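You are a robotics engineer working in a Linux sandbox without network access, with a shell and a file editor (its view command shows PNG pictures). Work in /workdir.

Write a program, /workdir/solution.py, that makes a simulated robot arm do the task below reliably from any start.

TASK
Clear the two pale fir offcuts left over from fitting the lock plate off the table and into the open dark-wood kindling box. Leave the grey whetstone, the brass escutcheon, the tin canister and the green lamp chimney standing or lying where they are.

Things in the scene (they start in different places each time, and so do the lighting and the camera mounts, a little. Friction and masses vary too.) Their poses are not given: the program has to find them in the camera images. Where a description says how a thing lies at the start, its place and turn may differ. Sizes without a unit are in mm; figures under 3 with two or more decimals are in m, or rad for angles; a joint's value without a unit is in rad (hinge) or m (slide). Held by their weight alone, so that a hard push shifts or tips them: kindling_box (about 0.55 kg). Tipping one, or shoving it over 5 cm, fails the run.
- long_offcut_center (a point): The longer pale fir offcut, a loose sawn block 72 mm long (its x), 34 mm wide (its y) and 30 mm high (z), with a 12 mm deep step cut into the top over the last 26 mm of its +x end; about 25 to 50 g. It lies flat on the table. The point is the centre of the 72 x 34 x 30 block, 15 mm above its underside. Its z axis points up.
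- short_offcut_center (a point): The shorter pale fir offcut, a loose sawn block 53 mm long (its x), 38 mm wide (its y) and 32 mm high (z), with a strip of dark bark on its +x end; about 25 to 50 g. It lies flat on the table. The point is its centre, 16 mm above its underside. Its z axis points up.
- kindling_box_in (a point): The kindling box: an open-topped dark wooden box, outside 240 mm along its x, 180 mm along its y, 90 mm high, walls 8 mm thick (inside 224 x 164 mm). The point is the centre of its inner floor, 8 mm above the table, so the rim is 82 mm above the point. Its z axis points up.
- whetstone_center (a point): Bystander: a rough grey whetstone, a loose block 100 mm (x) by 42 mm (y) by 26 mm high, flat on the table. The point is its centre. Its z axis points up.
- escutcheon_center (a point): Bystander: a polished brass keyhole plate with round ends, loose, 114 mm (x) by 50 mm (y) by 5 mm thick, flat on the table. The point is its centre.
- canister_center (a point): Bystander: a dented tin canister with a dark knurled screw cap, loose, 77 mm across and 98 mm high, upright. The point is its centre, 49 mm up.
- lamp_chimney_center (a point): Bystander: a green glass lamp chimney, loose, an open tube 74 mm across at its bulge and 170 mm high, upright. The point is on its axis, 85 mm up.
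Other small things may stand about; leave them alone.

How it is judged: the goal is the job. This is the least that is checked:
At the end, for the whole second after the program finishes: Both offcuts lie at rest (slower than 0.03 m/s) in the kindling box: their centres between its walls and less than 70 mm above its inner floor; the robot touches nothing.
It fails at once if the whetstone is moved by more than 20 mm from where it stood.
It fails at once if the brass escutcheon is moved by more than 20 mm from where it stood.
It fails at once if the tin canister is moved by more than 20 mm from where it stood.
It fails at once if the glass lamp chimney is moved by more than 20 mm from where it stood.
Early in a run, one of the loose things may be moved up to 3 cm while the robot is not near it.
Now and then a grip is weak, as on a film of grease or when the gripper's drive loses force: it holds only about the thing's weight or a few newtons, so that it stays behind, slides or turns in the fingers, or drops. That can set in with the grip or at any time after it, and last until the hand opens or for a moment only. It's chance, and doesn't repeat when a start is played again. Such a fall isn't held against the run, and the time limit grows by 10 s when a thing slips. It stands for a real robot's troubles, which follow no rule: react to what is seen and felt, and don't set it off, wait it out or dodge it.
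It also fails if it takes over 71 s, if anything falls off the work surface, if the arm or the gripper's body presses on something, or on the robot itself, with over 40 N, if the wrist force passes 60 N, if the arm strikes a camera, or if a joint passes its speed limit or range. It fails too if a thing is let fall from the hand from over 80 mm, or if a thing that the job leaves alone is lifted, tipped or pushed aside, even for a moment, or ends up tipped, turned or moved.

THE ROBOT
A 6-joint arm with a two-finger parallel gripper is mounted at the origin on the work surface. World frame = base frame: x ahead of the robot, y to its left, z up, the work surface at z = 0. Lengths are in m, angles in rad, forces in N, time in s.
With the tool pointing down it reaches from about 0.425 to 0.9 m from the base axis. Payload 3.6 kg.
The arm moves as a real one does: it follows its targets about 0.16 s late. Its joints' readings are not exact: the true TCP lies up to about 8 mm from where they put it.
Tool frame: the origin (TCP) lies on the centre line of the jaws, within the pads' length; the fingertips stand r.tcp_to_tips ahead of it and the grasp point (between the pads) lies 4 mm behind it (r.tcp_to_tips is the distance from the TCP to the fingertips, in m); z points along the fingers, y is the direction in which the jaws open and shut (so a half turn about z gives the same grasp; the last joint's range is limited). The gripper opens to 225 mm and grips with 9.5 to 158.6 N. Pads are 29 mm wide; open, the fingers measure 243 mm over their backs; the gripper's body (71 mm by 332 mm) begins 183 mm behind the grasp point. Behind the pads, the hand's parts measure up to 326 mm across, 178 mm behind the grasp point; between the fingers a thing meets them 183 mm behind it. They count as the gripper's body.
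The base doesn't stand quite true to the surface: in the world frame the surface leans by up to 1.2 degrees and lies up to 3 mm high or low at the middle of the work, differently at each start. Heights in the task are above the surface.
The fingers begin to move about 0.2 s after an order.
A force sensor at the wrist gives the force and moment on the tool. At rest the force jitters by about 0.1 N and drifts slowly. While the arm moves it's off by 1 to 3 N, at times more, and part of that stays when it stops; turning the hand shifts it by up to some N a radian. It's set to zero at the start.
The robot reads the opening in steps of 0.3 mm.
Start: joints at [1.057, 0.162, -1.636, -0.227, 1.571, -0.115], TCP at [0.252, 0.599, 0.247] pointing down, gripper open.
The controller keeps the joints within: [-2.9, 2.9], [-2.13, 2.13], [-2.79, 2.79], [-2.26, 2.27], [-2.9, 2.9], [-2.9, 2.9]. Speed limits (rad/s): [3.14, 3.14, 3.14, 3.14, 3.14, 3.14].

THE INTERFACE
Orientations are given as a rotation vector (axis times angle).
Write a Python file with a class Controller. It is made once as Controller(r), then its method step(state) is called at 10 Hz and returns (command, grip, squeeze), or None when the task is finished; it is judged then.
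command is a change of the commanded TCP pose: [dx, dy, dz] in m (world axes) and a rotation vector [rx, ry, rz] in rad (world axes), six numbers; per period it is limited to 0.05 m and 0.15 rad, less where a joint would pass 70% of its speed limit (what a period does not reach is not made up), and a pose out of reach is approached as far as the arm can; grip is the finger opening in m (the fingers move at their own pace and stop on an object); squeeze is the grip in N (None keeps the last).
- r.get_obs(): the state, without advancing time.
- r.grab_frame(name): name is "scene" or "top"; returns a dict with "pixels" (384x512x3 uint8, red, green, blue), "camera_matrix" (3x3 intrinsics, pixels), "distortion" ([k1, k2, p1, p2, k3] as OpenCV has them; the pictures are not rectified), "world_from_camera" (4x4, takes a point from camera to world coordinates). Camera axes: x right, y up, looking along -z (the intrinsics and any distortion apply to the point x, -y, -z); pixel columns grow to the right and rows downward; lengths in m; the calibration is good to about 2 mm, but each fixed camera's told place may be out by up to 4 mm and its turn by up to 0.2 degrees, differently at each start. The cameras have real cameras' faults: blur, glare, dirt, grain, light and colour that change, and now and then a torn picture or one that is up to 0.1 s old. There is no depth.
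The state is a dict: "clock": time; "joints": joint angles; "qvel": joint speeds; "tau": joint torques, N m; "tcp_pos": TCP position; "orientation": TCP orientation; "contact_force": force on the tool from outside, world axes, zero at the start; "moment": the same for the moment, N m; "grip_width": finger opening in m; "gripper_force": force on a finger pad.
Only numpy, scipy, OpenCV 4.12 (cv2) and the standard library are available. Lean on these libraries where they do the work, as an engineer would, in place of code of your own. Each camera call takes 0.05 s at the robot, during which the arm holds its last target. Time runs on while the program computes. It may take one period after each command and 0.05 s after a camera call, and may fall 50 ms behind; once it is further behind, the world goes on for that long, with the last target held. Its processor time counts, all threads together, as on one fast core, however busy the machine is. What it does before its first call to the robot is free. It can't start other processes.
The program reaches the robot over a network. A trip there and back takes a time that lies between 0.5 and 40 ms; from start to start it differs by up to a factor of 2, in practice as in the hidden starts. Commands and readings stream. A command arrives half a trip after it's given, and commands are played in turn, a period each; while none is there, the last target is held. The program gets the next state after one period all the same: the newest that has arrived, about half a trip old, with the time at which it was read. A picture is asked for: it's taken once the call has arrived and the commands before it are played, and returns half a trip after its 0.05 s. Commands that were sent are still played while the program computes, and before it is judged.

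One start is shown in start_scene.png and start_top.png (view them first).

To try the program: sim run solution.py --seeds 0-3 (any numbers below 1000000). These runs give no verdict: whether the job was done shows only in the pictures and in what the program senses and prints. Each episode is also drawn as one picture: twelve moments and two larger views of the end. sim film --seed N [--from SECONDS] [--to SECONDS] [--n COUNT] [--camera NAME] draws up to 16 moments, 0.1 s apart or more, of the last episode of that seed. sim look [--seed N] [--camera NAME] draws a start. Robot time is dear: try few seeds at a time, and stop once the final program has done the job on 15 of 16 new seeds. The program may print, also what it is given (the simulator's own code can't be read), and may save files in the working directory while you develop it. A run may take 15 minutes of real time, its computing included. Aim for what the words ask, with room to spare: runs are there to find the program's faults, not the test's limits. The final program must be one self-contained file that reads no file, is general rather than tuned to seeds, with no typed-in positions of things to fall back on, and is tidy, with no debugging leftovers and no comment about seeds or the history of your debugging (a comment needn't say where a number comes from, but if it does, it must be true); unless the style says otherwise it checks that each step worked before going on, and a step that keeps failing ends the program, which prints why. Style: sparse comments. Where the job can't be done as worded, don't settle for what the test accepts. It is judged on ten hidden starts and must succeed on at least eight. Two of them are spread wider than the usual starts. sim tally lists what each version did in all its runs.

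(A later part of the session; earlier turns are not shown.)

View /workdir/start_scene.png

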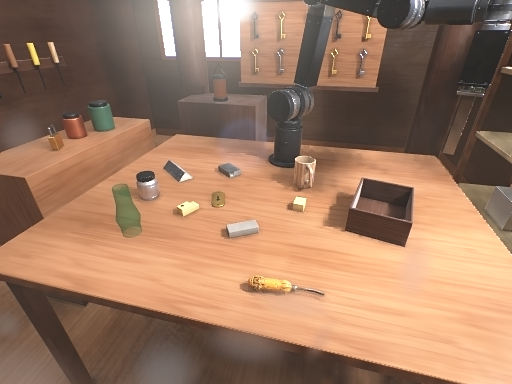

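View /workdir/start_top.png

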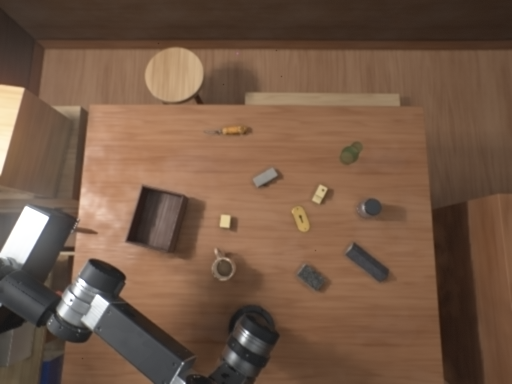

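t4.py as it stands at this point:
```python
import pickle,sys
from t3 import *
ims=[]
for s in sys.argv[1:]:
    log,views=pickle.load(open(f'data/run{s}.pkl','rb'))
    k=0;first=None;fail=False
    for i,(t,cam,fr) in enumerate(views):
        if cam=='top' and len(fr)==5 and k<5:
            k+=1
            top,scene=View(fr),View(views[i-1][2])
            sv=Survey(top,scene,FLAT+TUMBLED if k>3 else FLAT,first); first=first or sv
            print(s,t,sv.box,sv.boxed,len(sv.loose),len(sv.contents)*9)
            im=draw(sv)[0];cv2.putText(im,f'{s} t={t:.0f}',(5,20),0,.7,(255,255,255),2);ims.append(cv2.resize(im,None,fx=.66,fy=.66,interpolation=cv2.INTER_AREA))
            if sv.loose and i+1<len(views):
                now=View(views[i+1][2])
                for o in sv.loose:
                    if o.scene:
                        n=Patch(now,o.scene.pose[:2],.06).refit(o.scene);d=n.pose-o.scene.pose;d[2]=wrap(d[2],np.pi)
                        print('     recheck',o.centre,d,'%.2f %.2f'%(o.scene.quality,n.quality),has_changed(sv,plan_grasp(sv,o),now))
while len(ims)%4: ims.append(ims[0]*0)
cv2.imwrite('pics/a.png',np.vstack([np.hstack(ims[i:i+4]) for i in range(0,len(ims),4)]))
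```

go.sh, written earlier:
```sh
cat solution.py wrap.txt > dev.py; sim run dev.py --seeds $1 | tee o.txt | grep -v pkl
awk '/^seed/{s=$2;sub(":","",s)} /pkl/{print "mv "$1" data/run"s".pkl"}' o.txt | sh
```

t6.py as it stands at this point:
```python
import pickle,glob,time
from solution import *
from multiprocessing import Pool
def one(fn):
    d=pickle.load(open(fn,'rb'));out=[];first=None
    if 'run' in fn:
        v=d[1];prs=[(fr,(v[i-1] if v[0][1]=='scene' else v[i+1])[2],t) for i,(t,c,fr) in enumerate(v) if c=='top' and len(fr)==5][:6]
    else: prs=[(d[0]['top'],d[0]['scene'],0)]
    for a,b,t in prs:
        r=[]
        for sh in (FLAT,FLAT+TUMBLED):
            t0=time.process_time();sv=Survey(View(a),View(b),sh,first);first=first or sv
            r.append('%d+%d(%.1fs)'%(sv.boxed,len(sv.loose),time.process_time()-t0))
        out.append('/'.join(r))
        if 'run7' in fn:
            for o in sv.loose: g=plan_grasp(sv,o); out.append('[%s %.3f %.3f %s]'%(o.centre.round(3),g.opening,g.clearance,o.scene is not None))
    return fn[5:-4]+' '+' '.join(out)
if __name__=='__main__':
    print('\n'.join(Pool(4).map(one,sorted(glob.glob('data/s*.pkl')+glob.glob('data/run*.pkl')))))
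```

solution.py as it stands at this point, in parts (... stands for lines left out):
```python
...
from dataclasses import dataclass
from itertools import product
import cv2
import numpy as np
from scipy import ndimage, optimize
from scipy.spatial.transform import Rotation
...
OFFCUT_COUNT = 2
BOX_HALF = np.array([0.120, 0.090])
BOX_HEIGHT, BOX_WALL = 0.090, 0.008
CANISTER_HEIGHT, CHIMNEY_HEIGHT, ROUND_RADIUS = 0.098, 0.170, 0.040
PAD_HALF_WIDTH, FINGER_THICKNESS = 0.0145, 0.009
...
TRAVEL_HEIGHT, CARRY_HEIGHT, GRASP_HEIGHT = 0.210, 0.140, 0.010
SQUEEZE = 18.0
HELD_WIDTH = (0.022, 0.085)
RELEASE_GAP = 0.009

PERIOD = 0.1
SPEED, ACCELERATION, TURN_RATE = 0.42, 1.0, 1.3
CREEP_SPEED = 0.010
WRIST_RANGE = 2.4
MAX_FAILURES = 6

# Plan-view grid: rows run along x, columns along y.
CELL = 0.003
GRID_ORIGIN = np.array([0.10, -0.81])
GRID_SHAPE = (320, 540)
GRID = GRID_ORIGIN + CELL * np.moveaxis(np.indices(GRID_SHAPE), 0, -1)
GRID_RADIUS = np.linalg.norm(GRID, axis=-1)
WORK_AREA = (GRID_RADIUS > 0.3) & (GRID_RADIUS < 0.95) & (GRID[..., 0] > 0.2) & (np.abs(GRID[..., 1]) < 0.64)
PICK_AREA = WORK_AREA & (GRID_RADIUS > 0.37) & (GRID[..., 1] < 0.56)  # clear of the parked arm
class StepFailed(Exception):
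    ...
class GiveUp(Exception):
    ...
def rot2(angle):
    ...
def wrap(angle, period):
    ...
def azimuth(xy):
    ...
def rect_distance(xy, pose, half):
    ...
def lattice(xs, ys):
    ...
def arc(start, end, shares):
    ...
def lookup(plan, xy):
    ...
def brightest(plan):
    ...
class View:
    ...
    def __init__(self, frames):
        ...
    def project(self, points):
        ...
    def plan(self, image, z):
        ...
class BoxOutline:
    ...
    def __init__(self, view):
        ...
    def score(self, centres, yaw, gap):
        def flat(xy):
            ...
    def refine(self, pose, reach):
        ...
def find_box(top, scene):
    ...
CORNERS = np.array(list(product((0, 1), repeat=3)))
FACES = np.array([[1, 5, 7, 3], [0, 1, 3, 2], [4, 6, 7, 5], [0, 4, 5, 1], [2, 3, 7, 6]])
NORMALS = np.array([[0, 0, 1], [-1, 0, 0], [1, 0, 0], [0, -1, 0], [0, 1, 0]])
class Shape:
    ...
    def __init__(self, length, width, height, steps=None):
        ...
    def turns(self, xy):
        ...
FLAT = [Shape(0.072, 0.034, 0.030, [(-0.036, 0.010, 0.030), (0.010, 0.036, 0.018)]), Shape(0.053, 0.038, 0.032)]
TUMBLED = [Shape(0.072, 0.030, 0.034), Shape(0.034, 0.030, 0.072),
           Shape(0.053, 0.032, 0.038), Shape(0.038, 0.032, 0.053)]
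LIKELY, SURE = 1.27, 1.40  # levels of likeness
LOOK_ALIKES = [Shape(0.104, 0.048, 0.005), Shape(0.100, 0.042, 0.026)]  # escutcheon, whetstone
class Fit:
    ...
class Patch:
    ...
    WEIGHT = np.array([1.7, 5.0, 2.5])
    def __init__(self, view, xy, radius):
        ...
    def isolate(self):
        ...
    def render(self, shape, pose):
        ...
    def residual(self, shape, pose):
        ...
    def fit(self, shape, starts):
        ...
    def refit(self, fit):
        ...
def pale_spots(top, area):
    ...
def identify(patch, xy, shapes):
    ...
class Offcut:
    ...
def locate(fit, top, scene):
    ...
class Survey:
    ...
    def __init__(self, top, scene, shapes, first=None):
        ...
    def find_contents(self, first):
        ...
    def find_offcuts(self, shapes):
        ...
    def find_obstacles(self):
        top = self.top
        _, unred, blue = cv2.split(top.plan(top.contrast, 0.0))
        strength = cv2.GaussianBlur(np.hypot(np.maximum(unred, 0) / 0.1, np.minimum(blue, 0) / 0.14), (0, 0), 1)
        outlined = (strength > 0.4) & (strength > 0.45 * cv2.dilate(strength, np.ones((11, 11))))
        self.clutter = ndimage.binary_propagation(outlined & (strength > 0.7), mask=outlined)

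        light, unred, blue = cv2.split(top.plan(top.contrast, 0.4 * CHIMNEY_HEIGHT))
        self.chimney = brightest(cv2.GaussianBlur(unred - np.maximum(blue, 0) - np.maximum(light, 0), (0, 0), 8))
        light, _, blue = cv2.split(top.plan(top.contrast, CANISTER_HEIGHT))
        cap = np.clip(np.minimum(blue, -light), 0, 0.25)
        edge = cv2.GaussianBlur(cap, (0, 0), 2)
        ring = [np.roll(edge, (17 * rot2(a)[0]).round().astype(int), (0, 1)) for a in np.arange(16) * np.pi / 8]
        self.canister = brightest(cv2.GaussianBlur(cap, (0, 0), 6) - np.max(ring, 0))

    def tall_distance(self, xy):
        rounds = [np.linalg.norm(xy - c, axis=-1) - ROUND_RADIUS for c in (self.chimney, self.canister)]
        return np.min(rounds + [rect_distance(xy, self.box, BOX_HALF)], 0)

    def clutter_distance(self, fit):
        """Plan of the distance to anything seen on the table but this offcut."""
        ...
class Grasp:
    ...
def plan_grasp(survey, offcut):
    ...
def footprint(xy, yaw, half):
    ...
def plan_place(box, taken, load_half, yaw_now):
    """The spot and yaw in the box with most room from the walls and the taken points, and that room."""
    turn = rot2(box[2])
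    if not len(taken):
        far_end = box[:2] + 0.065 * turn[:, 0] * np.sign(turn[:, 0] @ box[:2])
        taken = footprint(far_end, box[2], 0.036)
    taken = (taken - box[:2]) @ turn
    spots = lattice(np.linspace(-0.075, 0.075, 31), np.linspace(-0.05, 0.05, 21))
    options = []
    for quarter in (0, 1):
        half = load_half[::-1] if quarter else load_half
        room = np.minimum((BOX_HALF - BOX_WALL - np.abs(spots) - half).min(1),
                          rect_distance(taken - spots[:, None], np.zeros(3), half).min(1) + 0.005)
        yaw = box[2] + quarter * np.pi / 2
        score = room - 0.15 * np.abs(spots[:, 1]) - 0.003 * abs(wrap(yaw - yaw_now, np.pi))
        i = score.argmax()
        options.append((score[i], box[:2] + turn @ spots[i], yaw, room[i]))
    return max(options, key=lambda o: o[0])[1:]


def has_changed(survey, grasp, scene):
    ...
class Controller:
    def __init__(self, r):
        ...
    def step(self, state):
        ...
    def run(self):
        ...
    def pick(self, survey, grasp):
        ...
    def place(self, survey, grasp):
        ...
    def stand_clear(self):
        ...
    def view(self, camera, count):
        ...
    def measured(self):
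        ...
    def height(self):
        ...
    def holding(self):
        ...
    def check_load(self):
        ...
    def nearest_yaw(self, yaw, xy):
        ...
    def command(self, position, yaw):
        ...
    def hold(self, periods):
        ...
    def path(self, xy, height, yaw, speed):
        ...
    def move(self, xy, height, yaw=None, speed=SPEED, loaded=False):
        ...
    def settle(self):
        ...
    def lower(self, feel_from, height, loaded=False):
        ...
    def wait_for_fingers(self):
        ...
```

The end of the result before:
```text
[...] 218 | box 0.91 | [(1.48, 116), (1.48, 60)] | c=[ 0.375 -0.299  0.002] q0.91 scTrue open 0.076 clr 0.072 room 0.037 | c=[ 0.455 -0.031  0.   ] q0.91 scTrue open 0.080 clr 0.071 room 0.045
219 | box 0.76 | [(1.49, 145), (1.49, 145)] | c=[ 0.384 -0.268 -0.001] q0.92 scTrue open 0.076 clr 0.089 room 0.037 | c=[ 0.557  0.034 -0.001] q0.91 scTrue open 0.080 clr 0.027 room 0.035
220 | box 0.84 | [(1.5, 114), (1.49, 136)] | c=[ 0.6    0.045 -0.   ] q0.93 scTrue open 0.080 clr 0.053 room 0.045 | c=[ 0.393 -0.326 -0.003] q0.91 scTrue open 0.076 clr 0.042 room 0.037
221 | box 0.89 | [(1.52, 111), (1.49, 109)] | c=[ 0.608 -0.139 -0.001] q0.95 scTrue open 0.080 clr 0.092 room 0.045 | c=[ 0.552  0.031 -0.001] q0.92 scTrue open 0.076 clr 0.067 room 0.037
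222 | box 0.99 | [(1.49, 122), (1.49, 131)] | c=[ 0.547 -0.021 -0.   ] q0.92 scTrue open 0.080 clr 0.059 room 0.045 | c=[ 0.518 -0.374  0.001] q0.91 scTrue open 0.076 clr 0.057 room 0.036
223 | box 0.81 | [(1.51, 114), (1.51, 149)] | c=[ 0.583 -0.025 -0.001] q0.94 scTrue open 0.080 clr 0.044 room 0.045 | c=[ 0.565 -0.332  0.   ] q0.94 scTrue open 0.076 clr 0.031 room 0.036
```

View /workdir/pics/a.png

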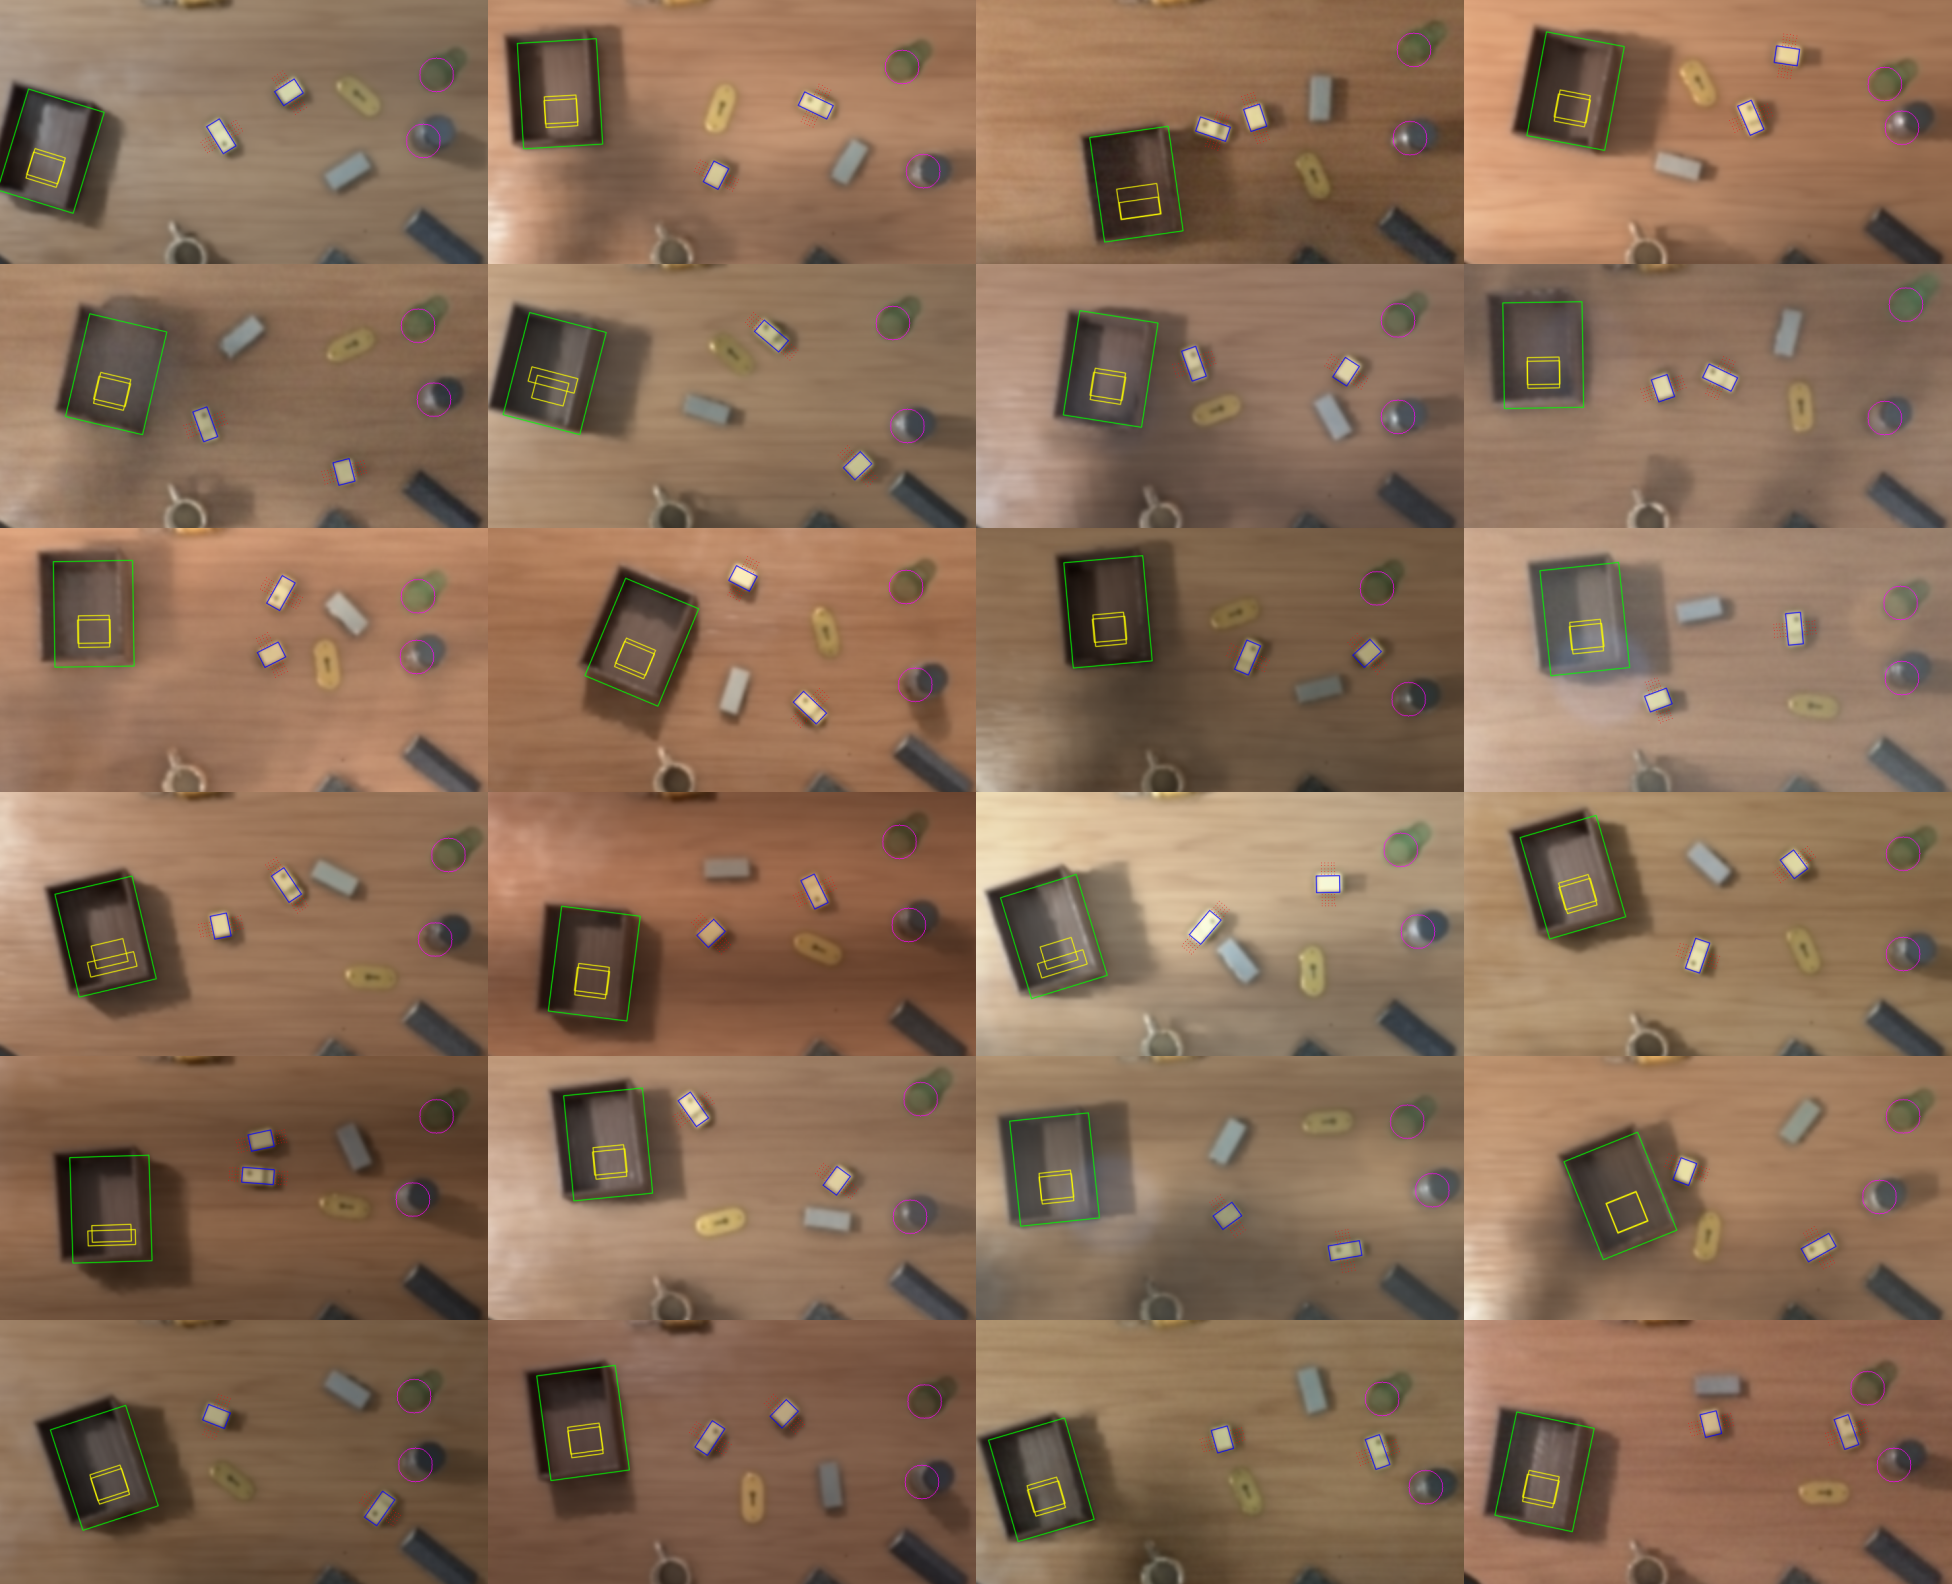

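```bash
cd /workdir; python3 - <<'E'
s=open('solution.py').read()
def rep(a,b):
    global s
    assert s.count(a)==1,a
    s=s.replace(a,b)
rep('''    options = []
    for quarter''','''    too_near = np.maximum(MIN_REACH - np.linalg.norm(box[:2] + spots @ turn.T, axis=1), 0)
    options = []
    for quarter''')
rep('score = room - 0.15 *','score = room - 1.5 * too_near - 0.15 *')
rep('WRIST_RANGE = 2.4\n','MIN_REACH, WRIST_RANGE = 0.425, 2.4\n')
open('solution.py','w').write(s)
import pickle
from solution import *
for fn,xy in (('data/s203.pkl',[.551,-.113]),):
    fr,_=pickle.load(open(fn,'rb'));a,b=View(fr['top']),View(fr['scene'])
    f=identify(Patch(a,xy,.075),xy,FLAT)[1];g=Patch(b,f.pose[:2],.06).refit(f);print(g.pose-f.pose,g.quality)
E
sh go.sh 202,204; python3 t4.py 202 204
python3 - <<'E'
import pickle,numpy as np
for s in (202,204):
  log,_=pickle.load(open(f'/workdir/data/run{s}.pkl','rb'))
  q=np.array([st['joints'] for st,c in log]);p=np.array([st['tcp_pos'] for st,c in log])
  print(q.min(0).round(2),q.max(0).round(2),np.hypot(p[:,0],p[:,1]).min())
E
```

View /workdir/pics/a.png

```text
[ 0.01292104 -0.0099637   3.30524861] 0.5253642497918054
seed 202: ran (40.48 s, 0.96 s of it while the program computed)
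  peaks (forces smoothed over 0.04 s; joint_speed as a share of its limit): {'wrist_N': 4.12, 'joint_speed': 0.39}
  printed:
    0.1 pick [ 0.526 -0.002 -0.001] half [0.036 0.017] open 0.076 clr 0.030 boxed 0 loose 2 scene True
    8.2 lowered touch False h 0.0101 w 0.0761 f 0.0
    9.8 lifted w 0.0340 f 18.0
    15.5 lowered touch False h 0.0206 w 0.0340 f 18.0
    18.7 pick [ 0.526 -0.083 -0.001] half [0.0265 0.019 ] open 0.080 clr 0.061 boxed 1 loose 1 scene True
    27.3 lowered touch False h 0.0097 w 0.0801 f 0.0
    28.9 lifted w 0.0380 f 18.0
    35.0 lowered touch False h 0.0206 w 0.0380 f 18.0
    Done: both offcuts are seen in the box.
seed 204: ran (56.57 s, 1.77 s of it while the program computed)
  peaks (forces smoothed over 0.04 s; joint_speed as a share of its limit): {'wrist_N': 7.68, 'joint_speed': 0.36}
  printed:
    0.1 pick [ 0.346 -0.24  -0.001] half [0.0265 0.019 ] open 0.080 clr 0.069 boxed 0 loose 2 scene True
    9.3 lowered touch False h 0.0093 w 0.0801 f 0.0
    10.5 s: the offcut slipped from the fingers
    14.2 pick [ 0.344 -0.242 -0.002] half [0.0265 0.019 ] open 0.080 clr 0.064 boxed 0 loose 2 scene True
    23.6 lowered touch False h 0.0090 w 0.0801 f 0.0
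    25.2 lifted w 0.0380 f 17.9
    32.4 lowered touch True h 0.0229 w 0.0380 f 18.0
    35.6 pick [0.455 0.054 0.   ] half [0.036 0.017] open 0.076 clr 0.106 boxed 1 loose 1 scene True
    43.5 lowered touch False h 0.0110 w 0.0761 f 0.0
    45.0 lifted w 0.0340 f 18.0
    50.8 lowered touch False h 0.0209 w 0.0340 f 18.0
    Done: both offcuts are seen in the box.
seed 202 drawn, picture: /workdir/pics/film_64_202.png
seed 204 drawn, picture: /workdir/pics/film_64_204.png
2 run
202 0.1 [0.4   0.175 0.127] 0 2 0
     recheck [ 0.552 -0.096 -0.001] [-0.025  0.012 -0.131] 0.87 0.86 True
     recheck [ 0.526 -0.002 -0.001] [-0.    -0.     0.001] 0.89 0.87 False
202 18.7 [0.402 0.172 0.09 ] 1 1 2205
     recheck [ 0.526 -0.083 -0.001] [ 0.     0.    -0.001] 0.86 0.87 False
202 38.2667 [0.402 0.174 0.142] 2 0 4311
204 0.1 [0.568 0.276 2.91 ] 0 2 0
     recheck [ 0.346 -0.24  -0.001] [ 0.001 -0.    -0.025] 0.86 0.86 False
     recheck [0.453 0.074 0.001] [ 0.003 -0.02  -0.013] 0.86 0.87 True
204 14.2167 [0.573 0.275 2.902] 0 2 0
     recheck [ 0.344 -0.242 -0.002] [ 0.    -0.    -0.024] 0.85 0.86 False
     recheck [0.455 0.054 0.001] [-0.    -0.    -0.008] 0.87 0.87 False
204 35.6083 [0.564 0.276 2.902] 1 1 2097
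     recheck [0.455 0.054 0.   ] [-0.001 -0.    -0.007] 0.89 0.87 False
204 54.2167 [0.565 0.275 2.887] 2 0 4815
[-0.3  -0.36 -2.61 -1.06  1.57 -1.39] [ 1.06  0.26 -1.64 -0.23  1.57  0.96] 0.420742909403689
[-0.79 -0.38 -2.64 -1.13  1.57 -1.08] [ 1.06  0.47 -1.64 -0.23  1.57  1.3 ] 0.41499905093775
```

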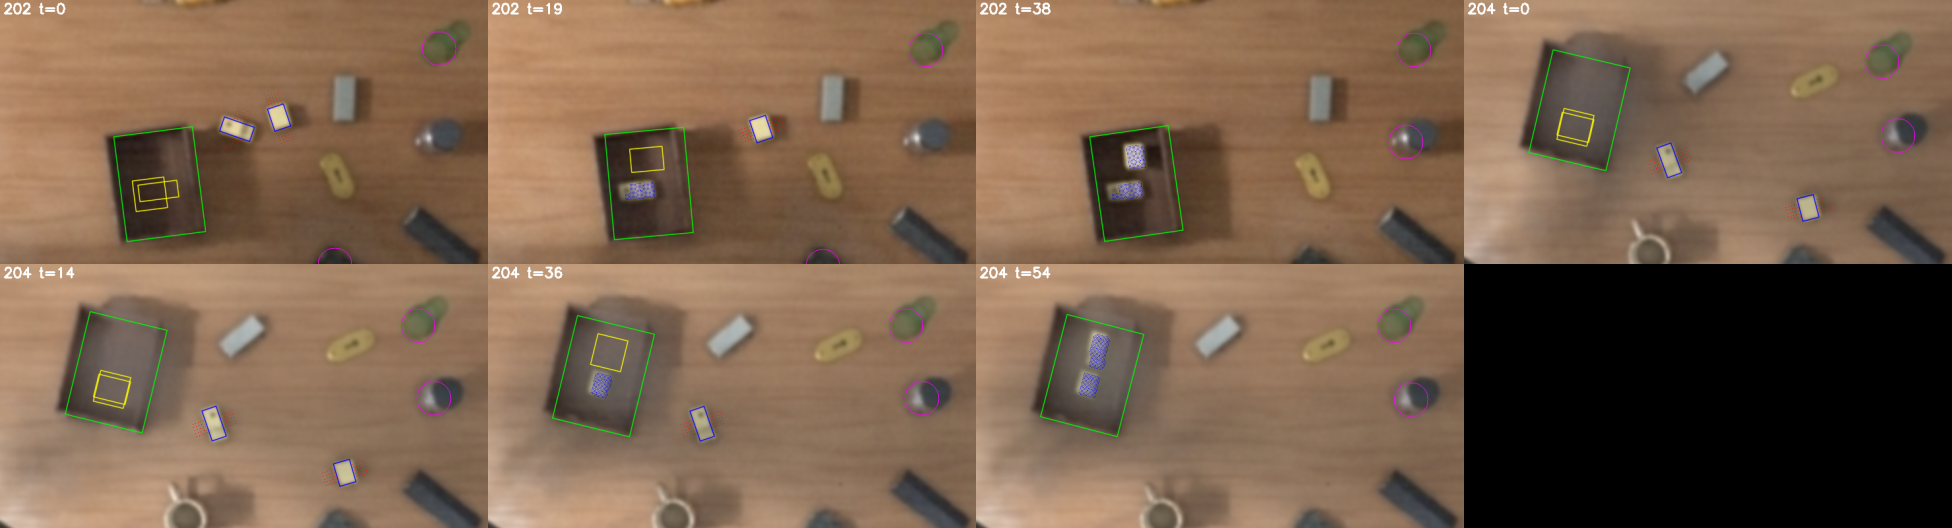

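```bash
cd /workdir; python3 - <<'E'
s=open('solution.py').read()
a=s.index('        light, _, blue = cv2.split(top.plan(top.contrast, CANISTER_HEIGHT))');b=s.index('    def tall_distance')
s=s[:a]+'''
        # The canister's cap is a dark disc that both cameras see at the same raised place.
        light, _, blue = cv2.split(top.plan(top.contrast, CANISTER_HEIGHT))
        cap = np.clip(np.minimum(blue, 0.1 - light), 0, 0.25)
        edge = cv2.GaussianBlur(cap, (0, 0), 2)
        ring = [np.roll(edge, (17 * rot2(a)[0]).round().astype(int), (0, 1)) for a in np.arange(16) * np.pi / 8]
        side = self.scene.plan(self.scene.contrast, CANISTER_HEIGHT)[..., 0]
        raised = cv2.dilate(cv2.GaussianBlur(np.clip(-side / 0.4, 0, 1), (0, 0), 5), np.ones((9, 9)))
        self.canister = brightest((cv2.GaussianBlur(cap, (0, 0), 6) - 0.7 * np.max(ring, 0)) * (0.2 + raised))

'''+s[b:]
open('solution.py','w').write(s)
import pickle
log,_=pickle.load(open('data/run204.pkl','rb'))
print([(round(st['clock'],1),round(st['grip_width']*1e3,1),round(st['gripper_force'],1),round(float(st['tcp_pos'][2]),3)) for st,c in log if 9.6<st['clock']<10.8])
E
cat > t8.py <<'E'
import pickle,glob
from solution import *
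from multiprocessing import Pool
def one(fn):
    d=pickle.load(open(fn,'rb'));out=[]
    if 'run' in fn:
        v=d[1];prs=[(fr,(v[i-1] if v[0][1]=='scene' else v[i+1])[2]) for i,(t,c,fr) in enumerate(v) if c=='top' and len(fr)==5][:3]
    else: prs=[(d[0]['top'],d[0]['scene'])]
    for a,b in prs:
        sv=Survey.__new__(Survey);sv.top,sv.scene=View(a),View(b);sv.find_obstacles()
        im=np.ascontiguousarray(a[0]['pixels'][:,:,::-1]);im=cv2.resize(im,None,fx=2,fy=2)
        for c,z in((sv.canister,.098),(sv.chimney,.06)):
            t=np.linspace(0,6.28,30);cv2.polylines(im,[(sv.top.project(np.c_[c[0]+.04*np.cos(t),c[1]+.04*np.sin(t),t*0+z])*2+.5).astype(np.int32)],True,(255,0,255))
        u=sv.top.project(np.r_[.6,-.45,.08])[0]*2
        out.append(cv2.getRectSubPix(im,(110,220),tuple(u)))
    return out
if __name__=='__main__':
    ims=sum(Pool(4).map(one,sorted(glob.glob('data/s*.pkl')+glob.glob('data/run*.pkl'))),[])
    while len(ims)%16: ims.append(ims[0]*0)
    cv2.imwrite('pics/a.png',np.vstack([np.hstack(ims[i:i+16]) for i in range(0,len(ims),16)]))
E
python3 t8.py
```

View /workdir/pics/a.png

```bash
cd /workdir; sed -n '270,700p' solution.py
```

```text
[(9.6, 72.6, 0.0, 0.017), (9.7, 59.8, 0.0, 0.017), (9.8, 46.6, 0.0, 0.017), (9.9, 38.0, 18.0, 0.017), (10.0, 38.0, 18.0, 0.017), (10.1, 38.0, 6.1, 0.017), (10.2, 38.0, 3.7, 0.018), (10.3, 38.0, 3.7, 0.025), (10.4, 33.5, 0.0, 0.04), (10.5, 7.7, 0.0, 0.058), (10.6, 0.9, 0.0, 0.076), (10.7, 0.6, 0.0, 0.087)]
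```

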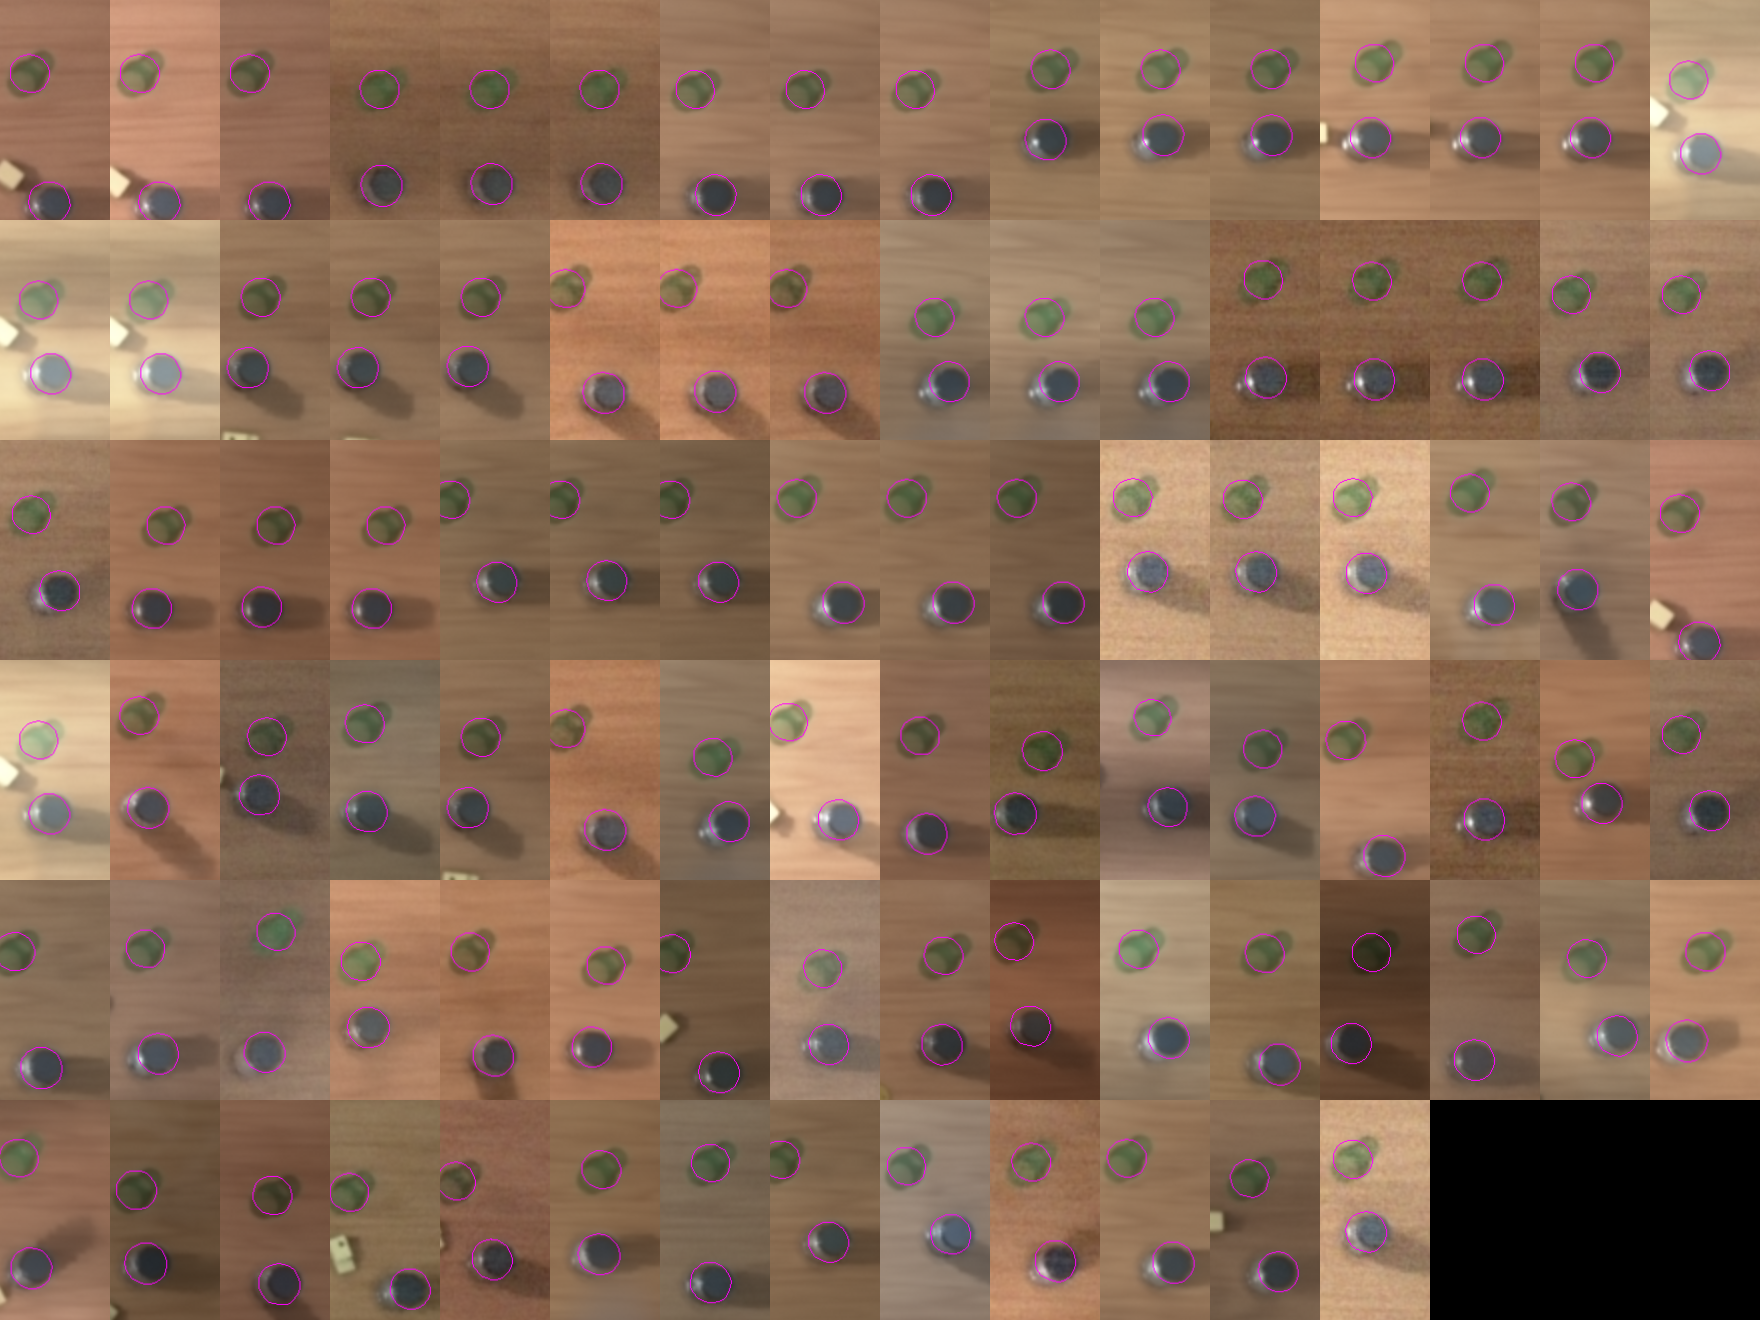

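```text
                   upper @ self.raw / (upper.sum() + 1e-6))

    def refit(self, fit):
        return self.fit(fit.shape, [fit.pose + [dx, 0, a] for dx in (-0.012, 0, 0.012) for a in (0, np.pi)])


def pale_spots(top, area):
    light, unred, blue = cv2.split(top.plan(top.contrast, 0.03))
    pale = np.clip(np.minimum(light, 4 * unred) + np.minimum(blue, 0), 0, 1)
    pale = cv2.GaussianBlur(pale, (0, 0), 4)
    peaks = (pale == cv2.dilate(pale, np.ones((15, 15)))) & (pale > 0.025) & area
    return GRID[peaks][np.argsort(-pale[peaks])[:7]]


def identify(patch, xy, shapes):
    """A likeness, about 1.5 for an offcut and 1.2 or less for other things, and the best fit."""
    fit = max((patch.fit(s, s.turns(xy)) for s in shapes), key=lambda f: f.gain)
    light, unred, blue = fit.colour
    if fit.gain < 25 or light < 0.06 or unred < 0.04 or blue < -0.8 * unred:
        return 0.0, fit
    rival_gain = max(patch.fit(s, s.turns(xy)).gain for s in LOOK_ALIKES)
    greyness = np.clip(1 - (light - blue) / unred, 0, 1)
    return fit.quality + 0.5 * min(fit.gain / (rival_gain + 1e-6), 1.15) - 0.15 * greyness, fit


@dataclass
class Offcut:
    top: Fit
    scene: Fit | None
    centre: np.ndarray  # of its underside


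def locate(fit, top, scene):
    """Combines the two cameras' lines of sight with the nominal table height."""
    side = Patch(scene, fit.pose[:2], 0.06).refit(fit)
    if side.quality < 0.55 or (np.abs(side.pose - fit.pose)[:2] > [0.032, 0.018]).any():
        return Offcut(fit, None, np.r_[fit.pose[:2], 0.0])
    rows, values = [np.array([[0, 0, 1 / 0.004]])], [[0.0]]
    for view, seen, error in ((top, fit, 0.004), (scene, side, 0.0035)):
        point = np.r_[seen.pose[:2], 0.0]
        ray = (point - view.eye) / np.linalg.norm(point - view.eye)
        rows.append((np.eye(3) - np.outer(ray, ray)) / error)
        values.append(rows[-1] @ point)
    return Offcut(fit, side, np.linalg.lstsq(np.vstack(rows), np.concatenate(values), rcond=None)[0])


class Survey:
    """What the cameras show while the arm is out of the way."""

    def __init__(self, top, scene, shapes, first=None):
        self.top, self.scene = top, scene
        self.box, score = find_box(top, scene)
        if score < 0.5:
            raise StepFailed("the kindling box is not to be seen")
        self.find_contents(first or self)
        self.find_obstacles()
        self.find_offcuts(shapes)

    def find_contents(self, first):
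        """Finds what has become lighter in the box since the first survey, when it was empty."""
        self.box[2] = first.box[2] + wrap(self.box[2] - first.box[2], np.pi)
        axes = [np.arange(-h, h, CELL) for h in BOX_HALF - BOX_WALL]
        cells = self.box[:2] + np.stack(np.meshgrid(*axes), -1) @ rot2(self.box[2]).T
        self.box_picture = lookup(self.top.plan(self.top.log, 0.035)[..., 1], cells)
        rise = self.box_picture - first.box_picture
        rise = cv2.GaussianBlur(rise - np.median(rise), (0, 0), 1)
        pale = (rise > 0.18) & (self.box_picture > np.median(self.box_picture) + 0.2)
        shine = np.exp(self.box_picture) - np.exp(np.median(self.box_picture))
        pale &= shine > 0.45 * ndimage.maximum_filter(shine * pale, 7)
        pale = ndimage.binary_opening(pale, np.ones((5, 5)))
        labels, _ = ndimage.label(ndimage.binary_dilation(pale, iterations=2))
        areas = np.bincount(labels[pale]) * CELL ** 2
        self.contents = cells[pale]
        self.boxed = int((areas > 0.0007).sum() + (areas > 0.004).sum())

    def find_offcuts(self, shapes):
        area = PICK_AREA & (self.tall_distance(GRID) > 0)
        found = []
        for isolated, xy in product((False, True), pale_spots(self.top, area)):
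            sure = [fit for score, fit in found if score > SURE]
            if (sure or isolated) and self.boxed + len(sure) >= OFFCUT_COUNT:
                break
            if any(rect_distance(xy, fit.pose, fit.shape.half) < 0.006 for fit in sure):
                continue
            patch = Patch(self.top, xy, 0.075)
            if isolated:
                patch.isolate()
            score, fit = identify(patch, xy, shapes)
            if score > (SURE if isolated else LIKELY) and lookup(area.astype(np.uint8), fit.pose[None, :2])[0]:
                found = [f for f in found if np.linalg.norm((f[1].pose - fit.pose)[:2]) > 0.025]
                found.append((score, fit))
        found.sort(key=lambda f: -f[0])
        self.loose = [locate(fit, self.top, self.scene) for rank, (score, fit) in enumerate(found)
                      if score > SURE or rank + self.boxed < OFFCUT_COUNT]

    def find_obstacles(self):
        top = self.top
        _, unred, blue = cv2.split(top.plan(top.contrast, 0.0))
        strength = cv2.GaussianBlur(np.hypot(np.maximum(unred, 0) / 0.1, np.minimum(blue, 0) / 0.14), (0, 0), 1)
        outlined = (strength > 0.4) & (strength > 0.45 * cv2.dilate(strength, np.ones((11, 11))))
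        self.clutter = ndimage.binary_propagation(outlined & (strength > 0.7), mask=outlined)

        light, unred, blue = cv2.split(top.plan(top.contrast, 0.4 * CHIMNEY_HEIGHT))
        self.chimney = brightest(cv2.GaussianBlur(unred - np.maximum(blue, 0) - np.maximum(light, 0), (0, 0), 8))

        # The canister's cap is a dark disc that both cameras see at the same raised place.
        light, _, blue = cv2.split(top.plan(top.contrast, CANISTER_HEIGHT))
        cap = np.clip(np.minimum(blue, 0.1 - light), 0, 0.25)
        edge = cv2.GaussianBlur(cap, (0, 0), 2)
        ring = [np.roll(edge, (17 * rot2(a)[0]).round().astype(int), (0, 1)) for a in np.arange(16) * np.pi / 8]
        side = self.scene.plan(self.scene.contrast, CANISTER_HEIGHT)[..., 0]
        raised = cv2.dilate(cv2.GaussianBlur(np.clip(-side / 0.4, 0, 1), (0, 0), 5), np.ones((9, 9)))
        self.canister = brightest((cv2.GaussianBlur(cap, (0, 0), 6) - 0.7 * np.max(ring, 0)) * (0.2 + raised))

    def tall_distance(self, xy):
        rounds = [np.linalg.norm(xy - c, axis=-1) - ROUND_RADIUS for c in (self.chimney, self.canister)]
        return np.min(rounds + [rect_distance(xy, self.box, BOX_HALF)], 0)

    def clutter_distance(self, fit):
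        """Plan of the distance to anything seen on the table but this offcut."""
        lean = (fit.pose[:2] - self.top.eye[:2]) * fit.shape.height / self.top.eye[2]
        others = self.clutter.copy()
        cells = GRID[others]
        others[others] = np.minimum(rect_distance(cells, fit.pose, fit.shape.half),
                                    rect_distance(cells - lean, fit.pose, fit.shape.half)) > 0.006
        others = ndimage.binary_opening(others, np.ones((5, 5)))
        return ndimage.distance_transform_edt(~others) * CELL


# ---------------------------------------------------------------- planning

@dataclass
class Grasp:
    offcut: Offcut
    xy: np.ndarray
    yaw: float
    opening: float
    load_half: np.ndarray  # of offcut and releasing fingers: along the pads, along the jaws
    fingers: np.ndarray  # points of the table that the fingers pass over
    clearance: float
    score: float


def plan_grasp(survey, offcut):
    """Chooses the faces, the place along them and the opening that leave the fingers most room."""
    fit, grasps = offcut.top, []
    clutter = survey.clutter_distance(fit)
    for endwise, shift, gap in product((0, 1), np.linspace(-0.015, 0.015, 7), np.linspace(0.009, 0.021, 5)):
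        along, across = fit.shape.half[::-1] if endwise else fit.shape.half
        overhang = max(abs(shift) + 0.012 - along, 0)
        yaw = fit.pose[2] + endwise * np.pi / 2
        sweep = np.linspace(across + 0.004, across + gap + FINGER_THICKNESS, 5)
        fingers = lattice(shift + np.linspace(-1, 1, 5) * PAD_HALF_WIDTH, np.r_[-sweep, sweep])
        fingers = fit.pose[:2] + fingers @ rot2(yaw).T
        clearance = min(lookup(clutter, fingers).min(), survey.tall_distance(fingers).min())
        room = min(0.8 * clearance, gap) + 0.05 * min(clearance, 0.04) + 1.5 * min(clearance - 0.01, 0)
        score = room - 0.25 * abs(shift) - overhang - endwise * (0.006 if fit.shape.stepped else 0.003)
        load_half = np.array([along + abs(shift), across + RELEASE_GAP + FINGER_THICKNESS])
        grasps.append(Grasp(offcut, offcut.centre[:2] + shift * rot2(yaw)[:, 0], yaw, 2 * (across + gap),
                            load_half, fingers, clearance, score))
    return max(grasps, key=lambda g: g.score)


def footprint(xy, yaw, half):
    return xy + lattice(*[np.linspace(-1, 1, 5)] * 2) * half @ rot2(yaw).T


def plan_place(box, taken, load_half, yaw_now):
    """The spot and yaw in the box with most room from the walls and the taken points, and that room."""
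    turn = rot2(box[2])
    if not len(taken):
        far_end = box[:2] + 0.065 * turn[:, 0] * np.sign(turn[:, 0] @ box[:2])
        taken = footprint(far_end, box[2], 0.036)
    taken = (taken - box[:2]) @ turn
    spots = lattice(np.linspace(-0.075, 0.075, 31), np.linspace(-0.05, 0.05, 21))
    too_near = np.maximum(MIN_REACH - np.linalg.norm(box[:2] + spots @ turn.T, axis=1), 0)
    options = []
    for quarter in (0, 1):
        half = load_half[::-1] if quarter else load_half
        room = np.minimum((BOX_HALF - BOX_WALL - np.abs(spots) - half).min(1),
                          rect_distance(taken - spots[:, None], np.zeros(3), half).min(1) + 0.005)
        yaw = box[2] + quarter * np.pi / 2
        score = room - 1.5 * too_near - 0.15 * np.abs(spots[:, 1]) - 0.003 * abs(wrap(yaw - yaw_now, np.pi))
        i = score.argmax()
        options.append((score[i], box[:2] + turn @ spots[i], yaw, room[i]))
    return max(options, key=lambda o: o[0])[1:]


def has_changed(survey, grasp, scene):
    """Whether the offcut has moved, or something has come where the fingers will go down."""
    before = grasp.offcut.scene
    if before is None:
        return False
    now = Patch(scene, before.pose[:2], 0.06).refit(before)
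    shift = now.pose - before.pose
    if np.hypot(0.7 * shift[0], shift[1]) > 0.005 or abs(wrap(shift[2], np.pi)) > 0.25:
        return True
    if now.quality < before.quality - 0.3:
        return True
    spots = grasp.fingers + before.pose[:2] - grasp.offcut.top.pose[:2]
    column, row = scene.project(np.c_[spots, np.full(len(spots), 0.005)]).T
    old, new = (ndimage.map_coordinates(cv2.GaussianBlur(v.contrast[..., 1], (0, 0), 1.2), [row, column], order=1)
                for v in (survey.scene, scene))
    return ((new > 0.12) & (old < 0.03)).sum() >= 3


# ---------------------------------------------------------------- motion

class Controller:
    def __init__(self, r):
        self.r = r
        self.state = None
        self.script = self.run()

    def step(self, state):
        self.state = state
        try:
            return next(self.script, None)
        except GiveUp as reason:
            print(f"Giving up: {reason}.")
            return None

    def run(self):
        self.target, self.yaw = self.measured()
        self.look_pose = self.target.copy()
        self.grip = self.state["grip_width"]
        self.set_down = np.empty((0, 2))
        self.changes_seen = 0
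        first, failures = None, 0
        while failures < MAX_FAILURES:
            try:
                yield from self.stand_clear()
                shapes = FLAT + TUMBLED if failures > self.changes_seen else FLAT
                # The scene view comes first: any later move then shows in has_changed.
                scene = self.view("scene", 4)
                survey = Survey(self.view("top", 5), scene, shapes, first)
                first = first or survey
                if survey.loose:
                    grasps = [plan_grasp(survey, o) for o in survey.loose]
                    grasp = max(grasps, key=lambda g: g.score - 0.01 * (g.offcut.scene is None))
                    yield from self.pick(survey, grasp)
                    yield from self.place(survey, grasp)
                elif survey.boxed >= OFFCUT_COUNT:
                    print("Done: both offcuts are seen in the box.")
                    return
                else:
                    raise StepFailed(f"{survey.boxed} offcut(s) seen in the box and none on the table")
            except StepFailed as reason:
                failures += 1
                print(f"{self.state['clock']:.1f} s: {reason}")
        yield from self.stand_clear()
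        raise GiveUp(f"{failures} steps failed, as listed above")

    def pick(self, survey, grasp):
        if grasp.clearance < 0.002:
            raise StepFailed("no room for the fingers beside the offcut")
        table = grasp.offcut.centre[2]
        self.grip = grasp.opening
        yield from self.move(grasp.xy, TRAVEL_HEIGHT, self.nearest_yaw(grasp.yaw, grasp.xy))
        if abs(self.state["grip_width"] - grasp.opening) > 0.003:
            yield from self.wait_for_fingers()
        if abs(self.state["grip_width"] - grasp.opening) > 0.003:
            raise StepFailed("the fingers do not reach their opening")
        yield from self.move(grasp.xy, CARRY_HEIGHT - 0.01)
        yield from self.settle()
        if self.changes_seen < 2 and has_changed(survey, grasp, self.view("scene", 4)):
            self.changes_seen += 1
            raise StepFailed("something has moved since the last look")

        beside_tall = survey.tall_distance(grasp.fingers).min() < 0.008
        feel_from = (CANISTER_HEIGHT if beside_tall else grasp.offcut.top.shape.height) + 0.010
        touched = yield from self.lower(table + feel_from, table + GRASP_HEIGHT)
        if touched and self.height() > table + 0.024:
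            raise StepFailed("a finger came down on something")
        self.grip = 0.0
        yield from self.wait_for_fingers()
        if not self.holding():
            self.grip = grasp.opening
            yield from self.wait_for_fingers()
            raise StepFailed("the fingers did not close on the offcut")
        yield from self.move(grasp.xy, CARRY_HEIGHT, speed=0.2, loaded=True)

    def place(self, survey, grasp):
        box, score = find_box(self.view("top", 3), self.view("scene", 3))
        if score < 0.6 or not 0.01 < np.linalg.norm((box - survey.box)[:2]) < 0.05:
            box = survey.box
        taken = survey.contents if survey.boxed else self.set_down
        xy, yaw, room = plan_place(box, taken, grasp.load_half, self.yaw)
        passing = np.linalg.norm(arc(self.target, xy, np.linspace(0, 1, 40)) - survey.chimney, axis=1).min()
        height = TRAVEL_HEIGHT + 0.01 if passing < ROUND_RADIUS + 0.07 else CARRY_HEIGHT
        yield from self.move(self.target[:2], height, speed=0.2, loaded=True)
        yield from self.move(xy, height, self.nearest_yaw(yaw, xy), speed=0.3, loaded=True)
        yield from self.settle()
        resting = BOX_WALL + GRASP_HEIGHT
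        for inward in (0.0, 0.5, 1.0):
            yield from self.move(self.target[:2], height, speed=0.2, loaded=True)
            yield from self.move(xy + inward * (box[:2] - xy), height, speed=0.1, loaded=True)
            yield from self.lower(resting + (0.03 if room > 0.015 else 0.06), resting + 0.002, loaded=True)
            if self.height() < resting + 0.045:
                break
        else:
            raise GiveUp("the offcut keeps catching on the way down into the box")
        self.set_down = footprint(self.target[:2], self.yaw, grasp.load_half)
        width = max(self.state["grip_width"], HELD_WIDTH[0])
        self.grip = width + 2 * RELEASE_GAP
        yield from self.wait_for_fingers()
        if self.state["grip_width"] < width + 0.004:
            raise GiveUp("the fingers do not open in the box")

    def stand_clear(self):
        """Rises and swings back to the start, where the arm hides nothing from the cameras."""
        if np.linalg.norm(self.target - self.look_pose) < 0.01:
            yield from self.hold(1)
            return
        yield from self.move(self.target[:2], TRAVEL_HEIGHT, speed=0.3)
        middle = azimuth(self.look_pose)
        yield from self.move(self.look_pose[:2], self.look_pose[2] - self.r.tcp_to_tips,
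                             np.clip(self.yaw, middle - WRIST_RANGE, middle + WRIST_RANGE))
        yield from self.hold(1)

    def view(self, camera, count):
        return View([self.r.grab_frame(camera) for _ in range(count)])

    def measured(self):
        x_axis = Rotation.from_rotvec(self.state["orientation"]).apply([1, 0, 0])
        return np.array(self.state["tcp_pos"], float), azimuth(x_axis)

    def height(self):
        return self.state["tcp_pos"][2] - self.r.tcp_to_tips

    def holding(self):
        return HELD_WIDTH[0] < self.state["grip_width"] < HELD_WIDTH[1]

    def check_load(self):
        if self.state["grip_width"] < HELD_WIDTH[0]:
            raise StepFailed("the offcut slipped from the fingers")

    def nearest_yaw(self, yaw, xy):
        options = [a for a in yaw + np.pi * np.arange(-4, 5) if abs(a - azimuth(xy)) < WRIST_RANGE]
        return min(options, key=lambda a: abs(a - self.yaw))

    def command(self, position, yaw):
        change = np.r_[position - self.target, 0, 0, yaw - self.yaw]
        self.target, self.yaw = position, yaw
        return change, self.grip, SQUEEZE

    def hold(self, periods):
        for _ in range(periods):
            yield self.command(self.target, self.yaw)

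    def path(self, xy, height, yaw, speed):
        """Poses, one per period, of a move with a trapezoidal speed profile."""
        z, turn = height + self.r.tcp_to_tips, yaw - self.yaw
        sideways = np.linalg.norm(np.diff(arc(self.target, xy, np.linspace(0, 1, 9)), axis=0), axis=1).sum()
        wrist = turn - azimuth(xy) + azimuth(self.target)
        cruise = max(np.hypot(sideways, z - self.target[2]) / speed, max(abs(turn), abs(wrist)) / TURN_RATE)
        if cruise < 1e-3:
            return []
        ramp = min(speed / ACCELERATION, np.sqrt(cruise * speed / ACCELERATION))
        count = int(np.ceil((max(cruise, ramp) + ramp) / PERIOD))
        times = (np.arange(count) + 0.5) * PERIOD
        shares = np.cumsum(np.minimum(np.minimum(times, times[::-1]), ramp))
        shares /= shares[-1]
        points = np.c_[arc(self.target, xy, shares), self.target[2] + shares * (z - self.target[2])]
        return list(zip(points, self.yaw + shares * turn))

    def move(self, xy, height, yaw=None, speed=SPEED, loaded=False):
        for pose in self.path(xy, height, self.yaw if yaw is None else yaw, speed):
            yield self.command(*pose)
            if loaded:
                self.check_load()

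    def settle(self):
        """Waits for the arm, and makes up what the controller left out."""
        for _ in range(3):
            for waited in range(8):
                yield from self.hold(1)
                position, yaw = self.measured()
                error, turn = self.target - position, wrap(self.yaw - yaw, 2 * np.pi)
                if waited and np.linalg.norm(error) < 0.002 and abs(turn) < 0.02:
                    return
            goal, goal_yaw = self.target, self.yaw
            self.target, self.yaw = position, goal_yaw - turn
            yield from self.move(goal[:2], goal[2] - self.r.tcp_to_tips, goal_yaw, speed=0.1)
        if np.linalg.norm(error) > 0.008 and self.grip > 0:
            raise StepFailed("the arm cannot reach the offcut")

    def lower(self, feel_from, height, loaded=False):
        """Goes down, slowly below feel_from. On a touch it backs off and returns True."""
        xy, rest = self.target[:2], np.array(self.state["contact_force"])
        quick = self.path(xy, feel_from, self.yaw, 0.15)
        count = int(np.ceil((feel_from - height) / (CREEP_SPEED * PERIOD)))
        heights = np.r_[np.linspace(feel_from, height, count + 1)[1:], height, height]
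        slow = [(np.r_[xy, h + self.r.tcp_to_tips], self.yaw) for h in heights]
        for i, pose in enumerate(quick + slow):
            yield self.command(*pose)
            force = np.array(self.state["contact_force"]) - rest
            if force[2] > (7.0 if i < len(quick) + 3 else 4.0):
                yield self.command(np.r_[xy, self.state["tcp_pos"][2] + 0.006], self.yaw)
                yield from self.hold(3)
                return True
            if loaded:
                self.check_load()
        return False

    def wait_for_fingers(self):
        yield from self.hold(3)
        for _ in range(20):
            width = self.state["grip_width"]
            yield from self.hold(1)
            if abs(self.state["grip_width"] - width) < 0.0005:
                return
```

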